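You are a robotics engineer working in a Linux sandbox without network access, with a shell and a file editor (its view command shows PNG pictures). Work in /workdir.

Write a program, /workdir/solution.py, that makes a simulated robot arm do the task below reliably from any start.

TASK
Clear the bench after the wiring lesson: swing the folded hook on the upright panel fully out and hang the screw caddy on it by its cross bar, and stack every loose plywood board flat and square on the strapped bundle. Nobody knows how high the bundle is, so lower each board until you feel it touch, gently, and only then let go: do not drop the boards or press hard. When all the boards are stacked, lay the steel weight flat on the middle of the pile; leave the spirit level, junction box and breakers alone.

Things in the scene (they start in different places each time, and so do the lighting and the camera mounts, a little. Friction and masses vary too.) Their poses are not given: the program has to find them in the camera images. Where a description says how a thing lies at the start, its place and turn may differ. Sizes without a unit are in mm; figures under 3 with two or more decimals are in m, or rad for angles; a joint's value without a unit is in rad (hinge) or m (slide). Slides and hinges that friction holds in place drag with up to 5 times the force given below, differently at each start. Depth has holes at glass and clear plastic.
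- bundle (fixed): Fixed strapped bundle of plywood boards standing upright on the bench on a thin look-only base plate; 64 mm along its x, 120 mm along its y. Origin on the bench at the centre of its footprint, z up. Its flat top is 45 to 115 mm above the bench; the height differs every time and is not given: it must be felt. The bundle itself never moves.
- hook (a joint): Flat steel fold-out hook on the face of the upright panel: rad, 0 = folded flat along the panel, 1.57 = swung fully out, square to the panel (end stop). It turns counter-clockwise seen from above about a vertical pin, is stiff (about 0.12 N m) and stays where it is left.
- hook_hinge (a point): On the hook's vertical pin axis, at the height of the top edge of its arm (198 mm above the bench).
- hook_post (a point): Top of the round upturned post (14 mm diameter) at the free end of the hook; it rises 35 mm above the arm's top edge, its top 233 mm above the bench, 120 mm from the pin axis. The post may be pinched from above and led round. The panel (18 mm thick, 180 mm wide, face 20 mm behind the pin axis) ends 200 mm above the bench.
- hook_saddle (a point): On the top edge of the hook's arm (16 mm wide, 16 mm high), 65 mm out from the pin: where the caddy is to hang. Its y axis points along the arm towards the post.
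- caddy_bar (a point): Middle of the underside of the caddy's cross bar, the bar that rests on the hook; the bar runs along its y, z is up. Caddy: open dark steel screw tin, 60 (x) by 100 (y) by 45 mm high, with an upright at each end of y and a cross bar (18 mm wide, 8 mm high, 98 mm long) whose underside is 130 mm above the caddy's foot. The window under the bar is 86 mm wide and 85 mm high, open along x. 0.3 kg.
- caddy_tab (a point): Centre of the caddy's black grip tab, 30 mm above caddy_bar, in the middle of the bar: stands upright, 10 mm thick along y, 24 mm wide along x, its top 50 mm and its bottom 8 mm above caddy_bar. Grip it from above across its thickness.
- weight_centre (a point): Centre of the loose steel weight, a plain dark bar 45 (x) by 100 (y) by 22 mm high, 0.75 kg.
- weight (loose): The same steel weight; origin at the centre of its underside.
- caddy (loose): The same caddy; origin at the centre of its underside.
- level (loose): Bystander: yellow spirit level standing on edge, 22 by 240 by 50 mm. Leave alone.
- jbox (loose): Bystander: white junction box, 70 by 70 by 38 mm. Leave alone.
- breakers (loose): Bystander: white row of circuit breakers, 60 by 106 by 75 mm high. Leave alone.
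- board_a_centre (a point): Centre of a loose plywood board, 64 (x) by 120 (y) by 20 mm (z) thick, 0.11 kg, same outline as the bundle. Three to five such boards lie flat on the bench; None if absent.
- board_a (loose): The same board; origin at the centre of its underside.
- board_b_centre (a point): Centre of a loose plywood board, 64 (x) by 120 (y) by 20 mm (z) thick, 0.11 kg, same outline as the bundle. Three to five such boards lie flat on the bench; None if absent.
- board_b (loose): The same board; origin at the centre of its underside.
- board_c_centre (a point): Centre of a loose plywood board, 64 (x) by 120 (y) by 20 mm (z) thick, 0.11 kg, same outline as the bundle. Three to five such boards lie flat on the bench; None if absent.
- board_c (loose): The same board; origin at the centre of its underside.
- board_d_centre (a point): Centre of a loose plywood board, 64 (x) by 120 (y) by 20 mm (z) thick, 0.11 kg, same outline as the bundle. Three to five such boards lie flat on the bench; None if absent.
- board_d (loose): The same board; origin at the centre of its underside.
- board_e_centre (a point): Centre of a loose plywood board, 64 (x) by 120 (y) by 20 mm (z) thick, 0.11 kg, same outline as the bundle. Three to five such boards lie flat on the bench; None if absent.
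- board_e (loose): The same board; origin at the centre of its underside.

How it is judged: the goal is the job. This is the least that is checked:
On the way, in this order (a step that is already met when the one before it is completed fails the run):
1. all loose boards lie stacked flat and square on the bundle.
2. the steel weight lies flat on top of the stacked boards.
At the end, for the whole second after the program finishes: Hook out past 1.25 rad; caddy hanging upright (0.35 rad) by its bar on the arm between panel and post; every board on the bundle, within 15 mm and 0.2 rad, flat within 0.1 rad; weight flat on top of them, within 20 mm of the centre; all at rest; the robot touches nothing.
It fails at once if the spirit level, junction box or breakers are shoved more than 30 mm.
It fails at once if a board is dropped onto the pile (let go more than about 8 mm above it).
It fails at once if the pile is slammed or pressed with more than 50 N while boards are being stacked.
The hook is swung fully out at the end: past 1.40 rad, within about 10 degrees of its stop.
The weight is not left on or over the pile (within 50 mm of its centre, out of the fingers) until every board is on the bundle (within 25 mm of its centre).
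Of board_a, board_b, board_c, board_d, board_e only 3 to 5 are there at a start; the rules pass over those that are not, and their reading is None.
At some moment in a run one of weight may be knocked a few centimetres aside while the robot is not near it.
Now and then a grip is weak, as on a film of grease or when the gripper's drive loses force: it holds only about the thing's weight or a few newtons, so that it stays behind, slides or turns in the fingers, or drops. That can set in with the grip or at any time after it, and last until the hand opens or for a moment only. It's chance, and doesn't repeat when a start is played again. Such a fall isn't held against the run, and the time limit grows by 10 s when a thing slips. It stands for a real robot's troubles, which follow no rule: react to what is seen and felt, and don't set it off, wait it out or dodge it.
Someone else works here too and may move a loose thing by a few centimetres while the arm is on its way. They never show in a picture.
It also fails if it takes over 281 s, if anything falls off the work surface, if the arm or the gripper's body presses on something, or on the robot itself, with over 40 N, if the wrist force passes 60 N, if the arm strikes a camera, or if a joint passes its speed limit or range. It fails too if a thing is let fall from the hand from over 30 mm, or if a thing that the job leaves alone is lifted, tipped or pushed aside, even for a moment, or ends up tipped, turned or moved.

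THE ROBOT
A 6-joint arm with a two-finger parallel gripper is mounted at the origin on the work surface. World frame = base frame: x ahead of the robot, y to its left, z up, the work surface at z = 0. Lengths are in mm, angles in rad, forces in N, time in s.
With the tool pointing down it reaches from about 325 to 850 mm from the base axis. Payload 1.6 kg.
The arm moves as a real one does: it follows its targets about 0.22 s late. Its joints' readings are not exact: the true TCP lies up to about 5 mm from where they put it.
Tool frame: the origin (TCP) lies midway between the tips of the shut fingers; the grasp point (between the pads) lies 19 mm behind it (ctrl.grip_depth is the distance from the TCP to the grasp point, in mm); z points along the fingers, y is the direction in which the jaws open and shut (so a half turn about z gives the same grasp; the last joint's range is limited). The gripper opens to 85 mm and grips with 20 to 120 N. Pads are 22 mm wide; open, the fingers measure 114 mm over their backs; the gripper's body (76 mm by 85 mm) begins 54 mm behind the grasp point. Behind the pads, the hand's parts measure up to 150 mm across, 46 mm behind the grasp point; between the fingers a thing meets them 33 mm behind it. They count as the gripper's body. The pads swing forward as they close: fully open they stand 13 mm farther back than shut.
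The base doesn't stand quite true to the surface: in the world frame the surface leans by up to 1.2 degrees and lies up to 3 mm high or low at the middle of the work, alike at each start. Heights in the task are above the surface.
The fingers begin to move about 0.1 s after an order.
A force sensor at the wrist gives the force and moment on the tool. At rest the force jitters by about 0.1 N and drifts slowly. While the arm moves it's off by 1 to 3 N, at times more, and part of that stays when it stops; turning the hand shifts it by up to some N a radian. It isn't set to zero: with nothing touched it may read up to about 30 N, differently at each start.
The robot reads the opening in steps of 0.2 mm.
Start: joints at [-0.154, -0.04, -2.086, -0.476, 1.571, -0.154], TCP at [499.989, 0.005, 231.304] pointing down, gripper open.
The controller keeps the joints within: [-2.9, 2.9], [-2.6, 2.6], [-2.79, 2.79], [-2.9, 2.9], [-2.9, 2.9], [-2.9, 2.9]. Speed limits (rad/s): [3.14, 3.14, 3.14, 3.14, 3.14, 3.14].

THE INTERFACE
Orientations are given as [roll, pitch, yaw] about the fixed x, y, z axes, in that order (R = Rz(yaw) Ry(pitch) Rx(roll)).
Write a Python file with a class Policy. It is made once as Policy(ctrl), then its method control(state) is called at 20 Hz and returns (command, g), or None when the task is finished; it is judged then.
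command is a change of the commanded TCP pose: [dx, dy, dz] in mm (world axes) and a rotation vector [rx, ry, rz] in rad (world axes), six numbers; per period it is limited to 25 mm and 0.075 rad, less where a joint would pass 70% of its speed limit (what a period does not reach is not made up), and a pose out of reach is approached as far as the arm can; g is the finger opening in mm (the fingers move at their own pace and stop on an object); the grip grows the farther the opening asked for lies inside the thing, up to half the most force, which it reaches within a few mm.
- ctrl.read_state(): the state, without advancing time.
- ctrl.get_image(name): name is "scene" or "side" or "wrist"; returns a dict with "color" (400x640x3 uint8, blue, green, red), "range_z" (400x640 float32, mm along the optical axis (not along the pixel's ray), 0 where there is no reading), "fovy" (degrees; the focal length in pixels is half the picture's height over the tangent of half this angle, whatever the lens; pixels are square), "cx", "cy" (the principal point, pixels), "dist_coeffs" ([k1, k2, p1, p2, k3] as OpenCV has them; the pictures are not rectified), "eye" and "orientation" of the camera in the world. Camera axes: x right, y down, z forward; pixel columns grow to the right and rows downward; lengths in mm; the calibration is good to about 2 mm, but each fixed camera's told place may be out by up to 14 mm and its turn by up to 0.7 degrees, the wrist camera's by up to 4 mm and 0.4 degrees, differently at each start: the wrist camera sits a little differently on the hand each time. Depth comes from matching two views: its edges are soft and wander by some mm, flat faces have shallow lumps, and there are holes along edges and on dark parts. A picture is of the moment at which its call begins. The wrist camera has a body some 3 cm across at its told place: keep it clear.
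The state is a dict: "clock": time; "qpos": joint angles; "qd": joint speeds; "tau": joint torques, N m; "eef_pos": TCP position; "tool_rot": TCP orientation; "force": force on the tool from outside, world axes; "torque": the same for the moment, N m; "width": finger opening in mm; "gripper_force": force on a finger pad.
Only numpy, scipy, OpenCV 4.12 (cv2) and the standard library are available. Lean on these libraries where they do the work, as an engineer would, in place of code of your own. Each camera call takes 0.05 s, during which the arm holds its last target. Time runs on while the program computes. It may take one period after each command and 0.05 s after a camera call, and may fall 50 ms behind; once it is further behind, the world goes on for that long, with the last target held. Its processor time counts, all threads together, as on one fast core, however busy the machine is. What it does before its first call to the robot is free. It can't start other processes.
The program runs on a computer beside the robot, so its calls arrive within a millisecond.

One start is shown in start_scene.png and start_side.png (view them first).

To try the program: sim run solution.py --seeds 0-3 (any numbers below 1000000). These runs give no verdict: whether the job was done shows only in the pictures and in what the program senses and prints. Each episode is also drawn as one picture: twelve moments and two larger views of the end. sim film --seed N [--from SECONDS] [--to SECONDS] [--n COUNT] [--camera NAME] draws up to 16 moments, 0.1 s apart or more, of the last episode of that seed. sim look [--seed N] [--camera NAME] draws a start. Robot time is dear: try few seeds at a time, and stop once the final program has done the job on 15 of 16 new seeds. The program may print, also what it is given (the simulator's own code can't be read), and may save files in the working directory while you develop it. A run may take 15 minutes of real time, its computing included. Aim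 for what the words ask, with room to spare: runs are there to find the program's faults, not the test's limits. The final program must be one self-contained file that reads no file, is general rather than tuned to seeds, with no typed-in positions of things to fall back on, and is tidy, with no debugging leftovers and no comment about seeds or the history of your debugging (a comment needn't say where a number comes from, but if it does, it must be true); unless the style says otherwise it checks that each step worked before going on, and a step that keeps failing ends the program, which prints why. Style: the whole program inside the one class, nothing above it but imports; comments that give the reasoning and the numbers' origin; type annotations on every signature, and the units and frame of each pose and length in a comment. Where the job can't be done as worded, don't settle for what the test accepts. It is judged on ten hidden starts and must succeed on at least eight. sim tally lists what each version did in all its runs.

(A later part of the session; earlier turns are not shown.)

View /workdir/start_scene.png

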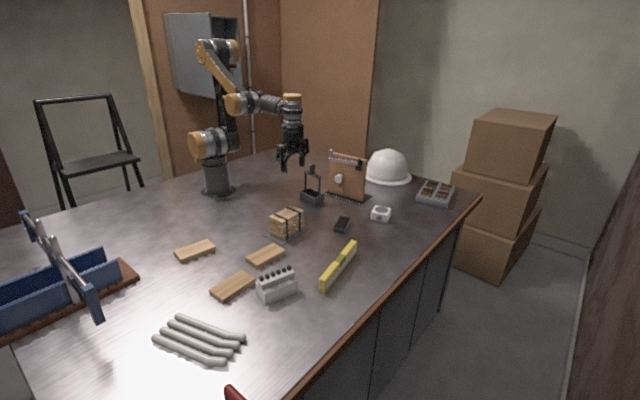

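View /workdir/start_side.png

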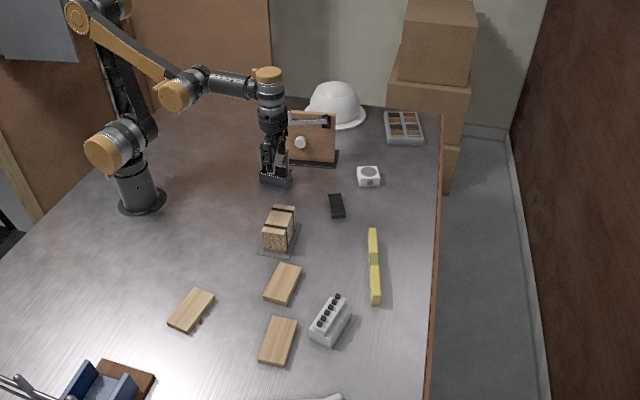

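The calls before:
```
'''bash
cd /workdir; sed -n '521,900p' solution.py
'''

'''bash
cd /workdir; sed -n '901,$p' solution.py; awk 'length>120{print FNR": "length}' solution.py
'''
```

```text
                self._say("it or a neighbour has been moved: looking again")
                continue
            yield from self._move(pose, speed=30.0, limit=6.0)
            if (yield from self._take(size[0], lambda: self._sits_well(size))):
                return
        raise self.Setback("it could not be picked up")

    def _sits_well(self, size: tuple) -> bool:
        """Whether the slab (size in mm) just lifted has kept its place in the fingers."""
        middle, pitch = self._slab_in_hand(size)
        return abs(pitch) < 0.1 and middle[2] < 4 - self._pad_setback(size[0]) + 3

    def _plan_grasp(self, others: np.ndarray, slab: Slab, size: tuple) -> tuple[np.ndarray, float] | None:
        """The pose and opening (mm) that keep the hand best clear of other points (mm), if any does."""
        if slab.extent[2] != size[2] or self._tilt(slab) > 0.6:
            return None  # it stands on an edge, or leans steeply
        normal, now, best, best_score = slab.axes[:, 2], self._commanded()[5], None, -np.inf
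        # The pads' tips end 4 mm short of its underside: less deep only if the bench is in the way.
        for sign, slide, short, opening in product((1, -1), (0, 12, -12, 25, -25), (4, 10), (self.FULL_OPENING, size[0] + 12)):
            x_axis = sign * slab.axes[:, 1]
            tcp = slab.centre + slide * slab.axes[:, 1] - (size[2] - short + self._pad_setback(size[0])) * normal
            roll, pitch, yaw = Rotation.from_matrix(np.column_stack([x_axis, np.cross(normal, x_axis), normal])).as_euler("xyz")
            pose = np.r_[tcp, roll, pitch, self._unwrap(tcp, yaw)]
            lowest = tcp[2] + self._pad_setback(opening) * normal[2] - abs(slab.axes[2, :2]) @ [opening / 2 + 15, 11]
            if lowest < 1 or abs(self._last_joint(tcp, pose[5])) > 2.7:
                continue
            room = self._room(others, pose, opening)
            score = (min(room, 10.0) - 0.15 * abs(slide) - short - 3.0 * (opening < self.FULL_OPENING)
                     - 0.5 * abs(pose[5] - now))
            if room > 2 and score > best_score:
                best, best_score = (pose, opening), score
        return best

    def _shove(self, others: np.ndarray, slab: Slab) -> Steps:
        """Pushes a slab that cannot be gripped into the open with the shut fingers.

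        They push near its top, so that one standing on an edge topples flat. Returns about where
        it has gone.
        """
        corners = self._corners(slab)
        middle, top = corners.mean(axis=0), corners[:, 2].max()
        standing = np.ptp(corners[:, 2]) > 40
        z = max(top - (25 if standing else 14), 5.0)
        thin = slab.axes[:2, np.argmin(slab.extent)]
        in_way = others[others[:, 2] > corners[:, 2].min() + 8]
        best, best_score = None, -np.inf
        side = slab.axes[:, np.argmin(abs(slab.axes[2]))]  # its most level edge
        for turn, travel, aside, flip in product(np.arange(12) * np.pi / 6, (110, 70, 40), (0, 14, -14), (1, -1)):
            heading = self._heading(side) + turn
            axes = np.array([self._unit(heading), self._unit(heading + np.pi / 2)])
            own, rest = (corners[:, :2] - middle[:2]) @ axes.T, (in_way[:, :2] - middle[:2]) @ axes.T
            topples = standing * abs(thin @ axes[0])  # 1 if pushed across its thickness
            reach = own[:, 0].max() + travel + 0.5 * top * topples
            ahead = (rest[:, 0] > 0) & (rest[:, 0] < reach + 10) & (abs(rest[:, 1]) < own[:, 1].max() - 3)
            behind = own[:, 0].min() - 22  # half the shut fingers' thickness (15), and room
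            start, end = (middle[:2] + np.array([along, aside]) @ axes for along in (behind, behind + 7 + travel))
            yaw = self._unwrap(start, heading + flip * np.pi / 2)
            goal = middle[:2] + travel * axes[0]
            if (np.count_nonzero(ahead) > 10 or abs(self._last_joint(start, yaw)) > 2.6
                    or not all(360 < np.linalg.norm(place) < 800 for place in (start, goal))):
                continue
            space = np.linalg.norm(in_way[:, :2] - goal, axis=1).min(initial=120.0)
            score = 0.2 * space - 0.3 * abs(aside) + (30 - 0.2 * travel) * topples + 0.02 * travel \
                - abs(yaw - self._commanded()[5])
            poses = [np.r_[place, z, 0.0, 0.0, yaw] for place in np.linspace(start, end, 5)]
            if score > best_score and all(self._room(others, pose, 0.0) > 3 for pose in poses):
                best, best_score = (poses[0], poses[-1], goal), score
        if best is None:
            self.hemmed_in = slab.centre
            raise self.Setback("it can be neither gripped nor pushed clear")
        start, end, goal = best
        self._say("it cannot be gripped as it lies: pushing it clear")
        self.opening = 0.0
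        yield from self._travel(start + [0, 0, 25, 0, 0, 0])
        yield from self._move(start, speed=25.0, limit=6.0)
        yield from self._creep(end, 20.0, 10.0)  # sliding even the weight takes under its own 7.4 N
        yield from self._move(self._commanded() + 0.1 * (start - end))
        yield from self._rise()
        return slab._replace(centre=np.r_[goal, slab.extent.min()])

    def _slab_in_hand(self, size: tuple) -> tuple[np.ndarray, float]:
        """Returns the middle of the held slab's underside (mm, tool frame) and its pitch (rad).

        The pads fix all else. The camera sees the half of the top face on its own side.
        """
        view = self._look()
        x, y, z = np.moveaxis(view.in_tool, -1, 0)
        points = view.in_tool[view.valid & (x > 16) & (x < 100) & (abs(y) < size[0] / 2 - 6) & (z > -50) & (z < 22)]
        by_pads = points[points[:, 0] < 33]  # farther out, the bench or the pile may show
        if len(by_pads) < 200:
            raise self.Setback("it is not seen in the fingers")
        normal, offset = self._fit_plane(by_pads, 1.5)  # the normal points into the slab
        normal, offset = self._fit_plane(points[abs(points @ normal - offset) < 5], 1.5)
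        along = np.array([normal[2], 0.0, -normal[0]])
        end = np.percentile(points[abs(points @ normal - offset) < 2] @ along, 99.5)
        middle = (end - size[1] / 2) * along + (offset + size[2]) * normal
        return middle * [1, 0, 1], float(np.arctan2(normal[0], normal[2]))

    def _place(self, size: tuple, target: np.ndarray) -> Steps:
        """Carries the held slab over and sets it down with its underside's middle at a pose."""

        def seat() -> np.ndarray:
            """The pose that puts it there, as it is now seen to sit in the fingers."""
            middle, pitch = self._slab_in_hand(size)
            # Turned farther, it would leave a corner of the pads sticking out below it.
            if abs(pitch) > 0.5 or middle[2] > size[2]:
                self.way_back[0][4] = np.clip(pitch, -0.5, 0.5)  # so that it goes back nearly level
                raise self.Setback("it has slid or turned in the fingers")
            pose = np.r_[target[:4], pitch, target[5]]
            pose[:3] -= self._rotation(pose).apply(middle)
            return pose

        start = self._commanded()
        # Just over the pile and the tallest bystander (75 mm): should it slip, it falls no farther.
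        z = max(start[2], self._pile_height(self.stacked) + 25, 95.0)
        # Passing the hook, the hand (75 mm to each side) and the camera (100 out, 117 up) must clear it.
        aside = cKDTree(np.linspace(start[:2], target[:2], 40)).query(self.hook_points[:, :2])[0]
        z = np.max(self.hook_points[:, 2] + np.select([aside < 80, aside < 110], [15, -100], -np.inf), initial=z)
        if np.linalg.norm(start[3:5]) > 0.05:  # it was leaning: level it only when clear
            yield from self._carry(self._at_height(z + 30), 250.0, settle=False)
        yield from self._carry(np.r_[start[:2], z, 0.0, 0.0, start[5]], 250.0, settle=False)
        pose = seat()
        yield from self._carry(np.r_[pose[:2], pose[2] - target[2] + z, pose[3:]], 300.0)
        yield from self._lower(seat)

    def _lower(self, seat: Callable[[], np.ndarray]) -> Steps:
        """Lowers the held thing until it is both felt and seen to rest, and only then lets go.

        seat() takes a picture and returns the pose at which the thing should touch.
        """
        for gap, speed in ((18, 120.0), (6, 25.0)):  # mm, mm/s; it may be sliding, so look in between
            yield from self._move(seat() + [0, 0, gap, 0, 0, 0], speed=speed, limit=7.0)
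        pose = seat()
        for _ in range(3):
            felt = yield from self._creep(pose - [0, 0, 4, 0, 0, 0], self.CREEP, self.TOUCH)
            pose = seat()
            if felt and self._pose()[2] - pose[2] < 3:
                yield from self._release()
                return
        raise self.Setback("no touch is felt where it should rest")

    # ------------------------------------------------------------------ room for the hand

    def _pile_points(self, boards: int) -> np.ndarray:
        """Points (mm) on the outline of the pile with so many boards, every 10 mm of its height."""
        outline = np.array([(x, y, 0.0) for x, y in product(np.linspace(-0.5, 0.5, 9), np.linspace(-0.5, 0.5, 17))
                            if max(abs(x), abs(y)) == 0.5]) * self.BOARD @ self.bundle.axes.T
        return np.vstack([outline + np.r_[self.bundle.centre[:2], z] for z in np.arange(self._pile_height(boards), 0, -10)])

    def _obstacles(self, view: View, place: np.ndarray) -> np.ndarray:
        """Points (mm) standing up from the bench round a place, with tall things that may be out of view."""
        points = view.points[::2, ::2][view.scene[::2, ::2]]
        points = np.vstack([points[points[:, 2] > 7], self._pile_points(self.stacked), self.hook_points[::2]])
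        return points[np.linalg.norm(points[:, :2] - place[:2], axis=1) < 300]

    def _others(self, view: View, slab: Slab) -> np.ndarray:
        """The obstacles (mm) round a slab, without the slab itself and its soft edges."""
        points = self._obstacles(view, slab.centre)
        local = (points - slab.centre) @ slab.axes + [0, 0, slab.extent[2] / 2]
        return points[np.any(abs(local) > slab.extent / 2 + 5, axis=1)]

    def _room(self, points: np.ndarray, pose: np.ndarray, opening: float) -> float:
        """Sideways gap (mm) between points (mm) and the hand and wrist coming down to a pose."""
        x, y, z = self._rotation(pose).inv().apply(points - pose[:3]).T
        half = opening / 2
        hand = ((-12, 12, half, half + 15, self._pad_setback(opening) - 3),  # a finger
                (-20, 20, -1e3, 75, 45),    # knuckles
                (-38, 38, -1e3, 43, 70),    # body
                (0, 100, -1e3, 30, 117))    # camera
        return min(self._gap(x, abs(y), -z, hand), self._arm_room(points, pose))

    def _arm_room(self, points: np.ndarray, pose: np.ndarray) -> float:
        """Sideways gap (mm) between points (mm) and the low link behind the hand at a pose.

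        Measured in the fixed cameras' depth pictures: the link reaches 205 mm back towards the
        base, to a joint housing that juts out to the right and hangs 192 mm above the TCP.
        """
        ahead = self._unit(self._first_joint(pose))
        x, y = ((points[:, :2] - pose[:2]) @ np.array([ahead, [-ahead[1], ahead[0]]]).T).T
        return self._gap(x, y, points[:, 2] - pose[2], ((-170, 30, -28, 28, 195), (-245, -165, -130, 35, 182)))

    @staticmethod
    def _gap(x: np.ndarray, y: np.ndarray, up: np.ndarray, boxes: tuple) -> float:
        """Gap (mm) from points to boxes (x from, to, y from, to, underside) that they reach up to."""
        gaps = np.full(len(x), 99.0)
        for x0, x1, y0, y1, under in boxes:
            outside = np.maximum(np.maximum(x0 - x, x - x1), np.maximum(y0 - y, y - y1))
            gaps = np.where(up > under, np.minimum(gaps, outside), gaps)
        return float(np.partition(gaps, 2)[2]) if len(gaps) > 2 else 99.0  # two may be stray pixels

    @classmethod
    def _pad_setback(cls, opening: float) -> float:
        """mm that the pads stand behind the TCP: 13 fully open, on the arc of the finger's links."""
        return 13.0 * (opening / cls.FULL_OPENING) ** 2.5

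    # ------------------------------------------------------------------ seeing

    def _look(self, set_tilt: bool = False) -> View:
        """Takes a wrist picture, and shifts (or also tilts) the bench frame onto the bench seen in it."""
        state, image = self.ctrl.read_state(), self.ctrl.get_image("wrist")
        depth = image["range_z"]
        low, high = self._depth_range(depth, 7)  # dark parts have holes: fill those in smooth faces
        depth = np.where((depth == 0) & (high > 0) & (high - low < 8), (low + high) / 2, depth)
        if self.rays is None:
            rows, columns = depth.shape
            focal = rows / 2 / np.tan(np.radians(image["fovy"]) / 2)
            matrix = np.array([[focal, 0, image["cx"]], [0, focal, image["cy"]], [0, 0, 1]])
            pixels = np.dstack(np.meshgrid(np.arange(columns), np.arange(rows))).astype(np.float32)
            flat = cv2.undistortPoints(pixels.reshape(-1, 1, 2), matrix, np.asarray(image["dist_coeffs"]))
            self.rays = np.dstack([flat.reshape(rows, columns, 2), np.ones_like(depth)])
        tool = Rotation.from_euler("xyz", state["tool_rot"])
        camera = tool.inv() * Rotation.from_euler("xyz", image["orientation"])
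        eye = tool.inv().apply(image["eye"] - state["eef_pos"]) + self.eye_shift
        in_tool = cv2.transform(self.rays * depth[..., None], np.c_[camera.as_matrix(), eye])
        tool = self.bench_rot.inv() * tool
        tcp = self.bench_rot.inv().apply(state["eef_pos"] - self.bench_origin)
        points = cv2.transform(in_tool, np.c_[tool.as_matrix(), tcp])

        # Soft edges leave pixels afloat between a thing and its background: drop those at jumps.
        low, high = self._depth_range(depth, 3)
        valid = (depth > 0) & (high - low < 20)
        hand = (depth > 0) & (in_tool[..., 2] < 2) & (abs(in_tool[..., 0]) < 45) & (abs(in_tool[..., 1]) < 85)
        scene = valid & (cv2.dilate(hand.astype(np.uint8), np.ones((7, 7), np.uint8)) == 0)

        sample = points[::4, ::4][scene[::4, ::4]]
        # At first the bench may be 15 mm off the frame (1.2 degrees, 3 mm and the camera's error).
        sample = sample[(abs(sample[:, 2]) < (25 if set_tilt else 12)) & (np.linalg.norm(sample[:, :2] - tcp[:2], axis=1) < 350)]
        if len(sample) > 500:
            normal, offset = self._fit_plane(sample, 2.0)
            points[..., 2] = points @ normal.astype(np.float32) - offset
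            if set_tilt:
                self.bench_origin += self.bench_rot.apply(offset * normal)
                self.bench_rot = self.bench_rot * Rotation.align_vectors([normal], [[0, 0, 1]])[0]
            else:  # the joints' errors make the bench seem higher in some places than in others
                self.bench_origin[2] += (offset - normal[:2] @ tcp[:2]) / normal[2]
            bench = image["color"][scene & (abs(points[..., 2]) < 2)].mean(axis=0)
            self.gain = bench.min() / bench  # the bench is grey, so its tint is the light's

        # Measured, in OpenCV's units: boards and panel have hues of 13 to 24, saturations over 35.
        colour = cv2.transform(cv2.blur(image["color"], (3, 3)), np.diag(self.gain))
        hue, saturation, value = cv2.split(cv2.cvtColor(colour, cv2.COLOR_BGR2HSV))
        wood = (hue < 32) & (saturation > 25) & (value > 35)
        return self.View(points, in_tool, valid, scene, wood, tcp + tool.apply(eye))

    @staticmethod
    def _depth_range(depth: np.ndarray, pixels: int) -> tuple[np.ndarray, np.ndarray]:
        """Least and greatest depth (mm) in a square of so many pixels round each pixel, holes apart."""
        kernel = np.ones((pixels, pixels), np.uint8)
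        return cv2.erode(np.where(depth > 0, depth, np.float32(1e4)), kernel), cv2.dilate(depth, kernel)

    @staticmethod
    def _fit_plane(points: np.ndarray, tolerance: float) -> tuple[np.ndarray, float]:
        """RANSAC: returns n (z positive) and d (mm) of the plane n.p = d that most points lie on."""
        points = points[::max(1, len(points) // 1500)].astype(float)
        a, b, c = points[np.random.default_rng(0).integers(len(points), size=(3, 80))]
        normals = np.cross(b - a, c - a)
        lengths = np.linalg.norm(normals, axis=1)
        normals /= np.maximum(lengths, 1e-9)[:, None]
        on = (abs(points @ normals.T - np.sum(normals * a, axis=1)) < tolerance) & (lengths > 1e-6)
        inliers = on[:, on.sum(axis=0).argmax()]
        for _ in range(3):
            middle = points[inliers].mean(axis=0)
            normal = np.linalg.eigh(np.cov(points[inliers].T))[1][:, 0]
            inliers = abs((points - middle) @ normal) < tolerance
        normal = normal if normal[2] > 0 else -normal
        return normal, float(normal @ middle)

    @staticmethod
    def _regions(mask: np.ndarray, least: int) -> list[tuple[tuple[slice, slice], np.ndarray]]:
        """Connected parts of a mask with over `least` pixels, largest first, as (window, mask in it)."""
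        closed = cv2.morphologyEx(mask.astype(np.uint8), cv2.MORPH_CLOSE, np.ones((3, 3), np.uint8))
        opened = cv2.morphologyEx(closed, cv2.MORPH_OPEN, np.ones((3, 3), np.uint8))
        _, labels, stats, _ = cv2.connectedComponentsWithStats(opened, connectivity=4)
        regions = []
        for label in 1 + np.argsort(-stats[1:, cv2.CC_STAT_AREA]):
            left, top, width, height, _ = stats[label]
            window = np.s_[top:top + height, left:left + width]
            part = (labels[window] == label) & mask[window]
            if np.count_nonzero(part) > least:
                regions.append((window, part))
        return regions

    def _patches(self, view: View, mask: np.ndarray, least: int) -> list[np.ndarray]:
        """The points (mm) of each connected part of a mask."""
        return [view.points[window][part] for window, part in self._regions(mask, least)]

    def _slabs(self, view: View, mask: np.ndarray, size: tuple, may_touch: bool = False) -> list[Slab]:
        """Slabs of a size (mm) among the masked points, whichever face is up and however they lean."""
        slabs = []
        for window, rest in self._regions(mask, 150):
            points = view.points[window]
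            for _ in range(4):  # a heap of things shows several planes
                if np.count_nonzero(rest) < 150:
                    break
                normal, offset = self._fit_plane(points[rest], 2.0)
                on = rest & (abs(points @ normal - offset) < 3.0)
                rest = rest & ~on
                if normal[2] < 0.6:
                    continue  # a side wall
                basis = Rotation.align_vectors([normal], [[0, 0, 1]])[0].as_matrix()
                for inner, part in self._regions(on, 150):
                    flat = (points[inner][part] @ basis[:, :2]).astype(np.float32)
                    middle, sides, degrees = cv2.minAreaRect(flat)
                    turn, sides = np.radians(degrees) + np.pi / 2 * (sides[0] > sides[1]), np.sort(sides)
                    if may_touch and np.any(sides > np.add(size[:2], 9)) and sides[1] < 3 * size[1]:
                        middle, turn, sides = self._carve(flat, size)
                    axes = basis @ Rotation.from_euler("z", turn).as_matrix()
                    for order in ([0, 1, 2], [2, 1, 0], [2, 0, 1]):  # flat, on edge, on end
                        slab = self.Slab(basis @ [*middle, offset], axes, np.array(size)[order])
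                        # Soft edges blur the sides by some mm; nothing can reach into the bench.
                        if (np.all(abs(sides - slab.extent[:2]) < 9) and self._corners(slab)[:, 2].min() > -9
                                and self._in_work_area(slab.centre)):
                            slabs.append(slab)
        return self._distinct(slabs, 28.0)

    def _in_work_area(self, place: np.ndarray) -> bool:
        """Whether a place (mm) is in the swept sector and about within reach; beyond is workshop clutter."""
        return bool(250 < np.linalg.norm(place[:2]) < 880 and abs(self._heading(place)) < 0.93)

    @staticmethod
    def _carve(flat: np.ndarray, size: tuple) -> tuple[np.ndarray, float, np.ndarray]:
        """Finds one slab in the joint face (points in its plane, mm) of several that touch.

        Returns middle (mm), turn (rad) and sides (mm; zero if none fits) of the rectangle that is
        filled and has the most free space round it.
        """
        cell, best, best_score = 2.0, (np.zeros(2), 0.0, np.zeros(2)), -np.inf
        inner, outer = (tuple(int((side + margin) / cell) | 1 for side in size[:2]) for margin in (-4, 12))
        for turn in np.radians(np.arange(0, 180, 2)):
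            axes = Rotation.from_euler("z", turn).as_matrix()[:2, :2]
            origin = (flat @ axes).min(axis=0) - 20
            column, row = np.round((flat @ axes - origin) / cell).astype(int).T
            grid = np.zeros((row.max() + 11, column.max() + 11), np.float32)
            grid[row, column] = 1
            grid = cv2.morphologyEx(grid, cv2.MORPH_CLOSE, np.ones((3, 3), np.uint8))
            filled, around = (cv2.boxFilter(grid, -1, box, normalize=False, borderType=cv2.BORDER_CONSTANT)
                              for box in (inner, outer))
            score = np.where(filled > 0.95 * np.prod(inner), filled - 0.5 * (around - filled), -np.inf)
            _, peak, _, where = cv2.minMaxLoc(score)
            if peak > max(best_score, 0.0):
                best, best_score = (axes @ (origin + cell * np.array(where)), turn, np.array(size[:2])), peak
        return best

    @staticmethod
    def _corners(slab: Slab) -> np.ndarray:
        """mm, bench frame."""
        return slab.centre + np.array(list(product((-0.5, 0.5), (-0.5, 0.5), (-1, 0)))) * slab.extent @ slab.axes.T

    @staticmethod
    def _tilt(slab: Slab) -> float:
        """rad, of its upper face from level."""
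        return float(np.arccos(min(slab.axes[2, 2], 1.0)))

    def _distinct(self, slabs: list[Slab], apart: float) -> list[Slab]:
        """Each thing once, by its most level face: middles under `apart` mm apart are one thing's."""
        kept, middles = [], []
        for slab in sorted(slabs, key=self._tilt):
            middle = self._corners(slab).mean(axis=0)
            if all(np.linalg.norm(middle - other) > apart for other in middles):
                kept.append(slab)
                middles.append(middle)
        return kept

    @staticmethod
    def _nearest(slabs: list[Slab], place: np.ndarray, within: float) -> Slab | None:
        """The slab nearest in x and y to a place (mm), if any is within so many mm."""
        near = [slab for slab in slabs if np.linalg.norm(slab.centre[:2] - place[:2]) < within]
        return min(near, key=lambda slab: np.linalg.norm(slab.centre[:2] - place[:2]), default=None)

    @staticmethod
    def _wood_share(view: View, slab: Slab) -> float:
        local = abs((view.points[::2, ::2] - slab.centre) @ slab.axes)
        on = view.valid[::2, ::2] & np.all(local < np.r_[slab.extent[:2] / 2, 3.0], axis=-1)
        return float(view.wood[::2, ::2][on].mean()) if on.any() else 0.0

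    @staticmethod
    def _still_there(view: View, slab: Slab) -> bool:
        """False if the camera sees past where the slab's face should be. Fingers may hide part of it."""
        eye = (view.eye - slab.centre) @ slab.axes
        seen = (view.points[view.scene] - slab.centre) @ slab.axes
```

```text
        past = seen[seen[:, 2] < -10]
        crossing = eye + (past - eye) * (eye[2] / (eye[2] - past[:, 2:]))
        return np.count_nonzero(np.all(abs(crossing[:, :2]) < slab.extent[:2] / 2 - 5, axis=1)) < 60

    def _pile_tops(self, view: View) -> list[Slab]:
        """Level faces the size of a board, at least as high as the lowest bundle; straps and all."""
        slabs = self._slabs(view, view.scene & (view.points[..., 2] > 35), self.BOARD)
        return [slab for slab in slabs if slab.extent[2] == self.BOARD[2] and self._tilt(slab) < 0.1]

    def _boards(self, view: View) -> list[Slab]:
        """The boards that are not yet part of the pile."""
        local = abs((view.points - self.bundle.centre.astype(np.float32)) @ self.bundle.axes[:, :2].astype(np.float32))
        z = view.points[..., 2]
        pile = np.all(local < np.array(self.BOARD[:2]) / 2 + 2, axis=-1) & (z < self._pile_height(self.stacked) + 6)
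        slabs = self._slabs(view, view.scene & view.wood & (z > 6) & ~pile, self.BOARD, may_touch=True)
        # It must rest on something: the bench, other boards or the pile.
        return [slab for slab in slabs if self._corners(slab)[:, 2].min() < 45 or self._on_pile(slab)]

    def _weights(self, view: View) -> list[Slab]:
        """Grey slabs of the weight's size: flat on the bench or the pile, or tumbled beside the pile."""
        found = []
        for slab in self._slabs(view, view.scene & ~view.wood & (view.points[..., 2] > 6), self.WEIGHT):
            flat = slab.extent[2] == self.WEIGHT[2] and self._tilt(slab) < 0.15
            on_bench = self._corners(slab)[:, 2].min() < 6
            by_pile = np.linalg.norm((slab.centre - self.bundle.centre)[:2]) < 200
            if on_bench and (flat or by_pile) or flat and self._on_pile(slab):
                found.append(slab)
        return found

    def _strip(self, points: np.ndarray) -> tuple[np.ndarray, np.ndarray, np.ndarray]:
        """Middle (mm, x and y), direction, and length and width (mm) of a long level strip."""
        flat = points[:, :2].astype(float)
        axes = np.linalg.eigh(np.cov(flat.T))[1][:, ::-1]
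        low, high = np.percentile(flat @ axes, [0.5, 99.5], axis=0)
        return axes @ (low + high) / 2, axes[:, 0], high - low

    def _find_panel(self, view: View) -> tuple[np.ndarray, np.ndarray] | None:
        """Middle (mm, x and y) and direction of the panel's top edge; its colour tells it from the hook."""
        for points in self._patches(view, view.scene & view.wood & (abs(view.points[..., 2] - self.PANEL_TOP) < 3), 200):
            middle, along, (length, width) = self._strip(points)
            if abs(length - self.PANEL_LENGTH) < 12 and width < 28:
                return middle, along
        return None

    def _small_tops(self, view: View, height: float, most: float) -> list[np.ndarray]:
        """Middles (mm, x and y) of steel patches at a height (mm) that are under `most` mm across."""
        patches = self._patches(view, view.scene & ~view.wood & (abs(view.points[..., 2] - height) < 4), 12)
        return [points[:, :2].mean(axis=0) for points in patches if np.ptp(points[:, :2], axis=0).max() < most]

    def _find_post(self, view: View, place: np.ndarray, within: float) -> np.ndarray:
        """Middle (mm, x and y) of the post's top, within so many mm of a place (mm)."""
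        higher = view.points[view.scene & (view.points[..., 2] > self.POST_TOP + 8)]
        for top in self._small_tops(view, self.POST_TOP, 22.0):
            # The side of the hanging caddy's tab also passes this height, but goes on upwards.
            if (np.linalg.norm(top - place[:2]) < within
                    and np.count_nonzero(np.linalg.norm(higher[:, :2] - top, axis=1) < 12) < 5):
                return top
        raise self.Setback("the hook's post is not seen")

    def _find_bar(self, view: View) -> tuple[np.ndarray, np.ndarray] | None:
        """Middle (mm, x and y) and direction of the standing caddy's cross bar, under its tab."""
        at_bar = view.points[view.scene & ~view.wood & (abs(view.points[..., 2] - self.BAR_TOP) < 3)]
        for tab in self._small_tops(view, self.TAB_TOP, 35.0):
            points = at_bar[np.linalg.norm(at_bar[:, :2] - tab, axis=1) < 62]
            if len(points) > 60:
                middle, along, (length, width) = self._strip(points)
                if abs(length - self.BAR_LENGTH) < 14 and width < 28:
                    return middle, along
        return None

    # ------------------------------------------------------------------ moving

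    @staticmethod
    def _unit(heading: float) -> np.ndarray:
        return np.array([np.cos(heading), np.sin(heading)])

    @staticmethod
    def _rotation(pose: np.ndarray) -> Rotation:
        """Tool frame to bench frame."""
        return Rotation.from_euler("xyz", pose[3:] + [np.pi, 0.0, 0.0])

    @staticmethod
    def _heading(direction: np.ndarray) -> float:
        """rad, of a direction's x and y."""
        return float(np.arctan2(direction[1], direction[0]))

    def _first_joint(self, place: np.ndarray) -> float:
        """rad, with the tool down at a place (mm). By the start pose, it hangs 77 mm left of the arm's plane."""
        return self._heading(place) - float(np.arcsin(77.0 / np.linalg.norm(place[:2])))

    def _last_joint(self, place: np.ndarray, yaw: float) -> float:
        """rad, with the tool down at a place (mm) and a yaw; its range ends at 2.9."""
        return self._first_joint(place) - yaw

    def _unwrap(self, place: np.ndarray, yaw: float) -> float:
        """The same yaw, less the whole turns that the last joint cannot make."""
        return yaw + 2 * np.pi * round(self._last_joint(place, yaw) / (2 * np.pi))

    def _yaw_for(self, place: np.ndarray, heading: float) -> float:
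        """Of the two yaws that lay the tool's x along a heading, the reachable one nearest to now."""
        yaws = [self._unwrap(place, heading + turn) for turn in (0.0, np.pi)]
        now = self._commanded()[5]
        return min(yaws, key=lambda yaw: (abs(self._last_joint(place, yaw)) > 2.5, abs(yaw - now)))

    def _to_pose(self, position: np.ndarray, rotation: Rotation) -> np.ndarray:
        """From a position (mm) and orientation in the world frame."""
        back = self.bench_rot.inv()
        place = back.apply(position - self.bench_origin)
        roll, pitch, yaw = (back * rotation * Rotation.from_euler("x", np.pi)).as_euler("xyz")
        return np.r_[place, roll, pitch, self._unwrap(place, yaw)]

    def _pose(self) -> np.ndarray:
        return self._to_pose(self.state["eef_pos"], Rotation.from_euler("xyz", self.state["tool_rot"]))

    def _commanded(self) -> np.ndarray:
        return self._to_pose(self.sent_pos, self.sent_rot)

    def _adopt_reading(self) -> None:
        """Takes the arm, at rest, to be where it has been told to be."""
        self.sent_pos = np.array(self.state["eef_pos"], float)
        self.sent_rot = Rotation.from_euler("xyz", self.state["tool_rot"])

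    def _at_height(self, z: float) -> np.ndarray:
        """The commanded pose, moved to z mm above the bench."""
        pose = self._commanded()
        pose[2] = z
        return pose

    def _tick(self, pose: np.ndarray | None = None) -> Steps:
        """One period: aims at the pose (or stays), and notices a thing lost from the fingers."""
        change = np.zeros(6)
        if pose is not None:
            shift = self.bench_rot.apply(pose[:3]) + self.bench_origin - self.sent_pos
            turn = (self.bench_rot * self._rotation(pose) * self.sent_rot.inv()).as_rotvec()
            # Just inside the interface's 25 mm and 0.075 rad, so that nothing is clipped unseen.
            change = np.r_[shift, turn] / max(1.0, np.linalg.norm(shift) / 24, np.linalg.norm(turn) / 0.072)
            self.sent_pos = self.sent_pos + change[:3]
            self.sent_rot = Rotation.from_rotvec(change[3:]) * self.sent_rot
        yield change, self.opening
        if self.held is not None and self.state["width"] < self.held - 5:
            self.held = None
            raise self.Setback("it slipped out of the fingers")

    def _wait(self, seconds: float) -> Steps:
        for _ in range(round(seconds / self.PERIOD)):
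            yield from self._tick()

    def _follow(self, path: Callable[[float], np.ndarray], seconds: float, limit: float, settle: bool = True) -> Steps:
        """Follows path(0..1) -> pose with least jerk; backs off if the force changes by limit N."""
        rest = np.array(self.state["force"])
        count = int(np.ceil(seconds / self.PERIOD))
        for step in range(1, count + (30 if settle else 1)):
            t = min(step / count, 1.0)
            pose = path(t ** 3 * (10 - 15 * t + 6 * t * t))
            before = self._pose()
            yield from self._tick(pose)
            force = np.linalg.norm(self.state["force"] - rest)
            if force > limit:
                for _ in range(6):
                    yield from self._tick(before)
                raise self.Setback(f"bumped into something with {force:.0f} N")
            error = abs(self._pose() - pose)
            if step >= count and error[:3].max() < 1.0 and error[3:].max() < 0.008:
                return

    def _move(self, goal: np.ndarray, speed: float = 400.0, limit: float = 15.0, settle: bool = True) -> Steps:
        """Goes straight to a pose, at up to speed mm/s, 1.3 rad/s and 1500 mm/s^2."""
        start = self._commanded()
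        length, turn = np.linalg.norm(goal[:3] - start[:3]), np.linalg.norm(goal[3:] - start[3:])
        # A least-jerk move peaks at 1.875 times its mean speed, and at 5.77 length / time^2.
        seconds = max(1.875 * length / speed, 1.875 * turn / 1.3, np.sqrt(5.77 * length / 1500), 0.1)
        yield from self._follow(lambda s: start + s * (goal - start), seconds, limit, settle)

    def _carry(self, goal: np.ndarray, speed: float, settle: bool = True) -> Steps:
        """Moves the held thing to a pose at up to speed mm/s, and remembers the way back."""
        yield from self._move(goal, speed, 12.0, settle)
        self.way_back.append(goal.copy())

    def _rise(self, settle: bool = False) -> Steps:
        """Goes straight up to travelling height."""
        if self._commanded()[2] < self.TRAVEL_Z - 2:
            yield from self._move(self._at_height(self.TRAVEL_Z), limit=40.0, settle=settle)

    def _travel(self, goal: np.ndarray) -> Steps:
        """Takes the empty hand to a pose, keeping to travelling height while it goes sideways."""
        yield from self._rise()
        if goal[2] < self.TRAVEL_Z:
            yield from self._move(np.r_[goal[:2], self.TRAVEL_Z, goal[3:]], settle=False)
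        yield from self._move(goal)

    def _creep(self, goal: np.ndarray, speed: float, threshold: float) -> Steps:
        """Goes towards a pose at speed mm/s until threshold N resist; returns whether they did."""
        start = self._commanded()
        length = np.linalg.norm(goal[:3] - start[:3])
        direction = self.bench_rot.apply((goal - start)[:3] / length)
        readings = []
        for _ in range(4):
            yield from self._tick()
            readings.append(self.state["force"])
        rest = np.mean(readings, axis=0)
        count = int(np.ceil(length / speed / self.PERIOD))
        for step in range(1, count + 8):  # the arm lags: watch on after the last command
            yield from self._tick(start + min(step / count, 1.0) * (goal - start))
            if (rest - self.state["force"]) @ direction > threshold:
                # The target has run ahead of the arm: take it back, or the force would go on rising.
                yield from self._tick(self._pose())
                return True
        return False

    def _set_opening(self, opening: float) -> Steps:
        """Orders an opening (mm) and waits until the fingers stand still."""
        self.opening = opening
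        yield from self._wait(0.25)
        for _ in range(30):
            before = self.state["width"]
            yield from self._wait(0.1)
            if abs(self.state["width"] - before) < 0.3:
                return

    def _take(self, width: float, sits_well: Callable[[], bool]) -> Steps:
        """Grips a thing width mm across and lifts it a little; returns whether it came along well.

        If not, it is left where it was and the hand is back at travelling height.
        """
        # 12 mm inside gives the full grip, yet keeps the pads off the bench if they meet nothing.
        yield from self._set_opening(max(width - 12, 0.0))
        found = self.state["width"]
        try:
            if abs(found - width) > 4:
                yield from self._release()
                raise self.Setback(f"the fingers closed to {found:.0f} mm, not {width:.0f}")
            self.held, self.way_back = width, [self._commanded()]
            yield from self._move(self._commanded() + [0, 0, 22, 0, 0, 0], speed=80.0, limit=22.0)
            if sits_well():
                return True
            raise self.Setback("it has slid in the fingers")
        except self.Setback as why:
            self._say(f"{why}: taking it anew")
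        yield from self._withdraw()
        return False

    def _release(self) -> Steps:
        self.held = None
        yield from self._set_opening(min(self.state["width"] + 25, self.FULL_OPENING))
142: 139
316: 125
319: 122
539: 127
542: 128
668: 124
747: 129
939: 121
```

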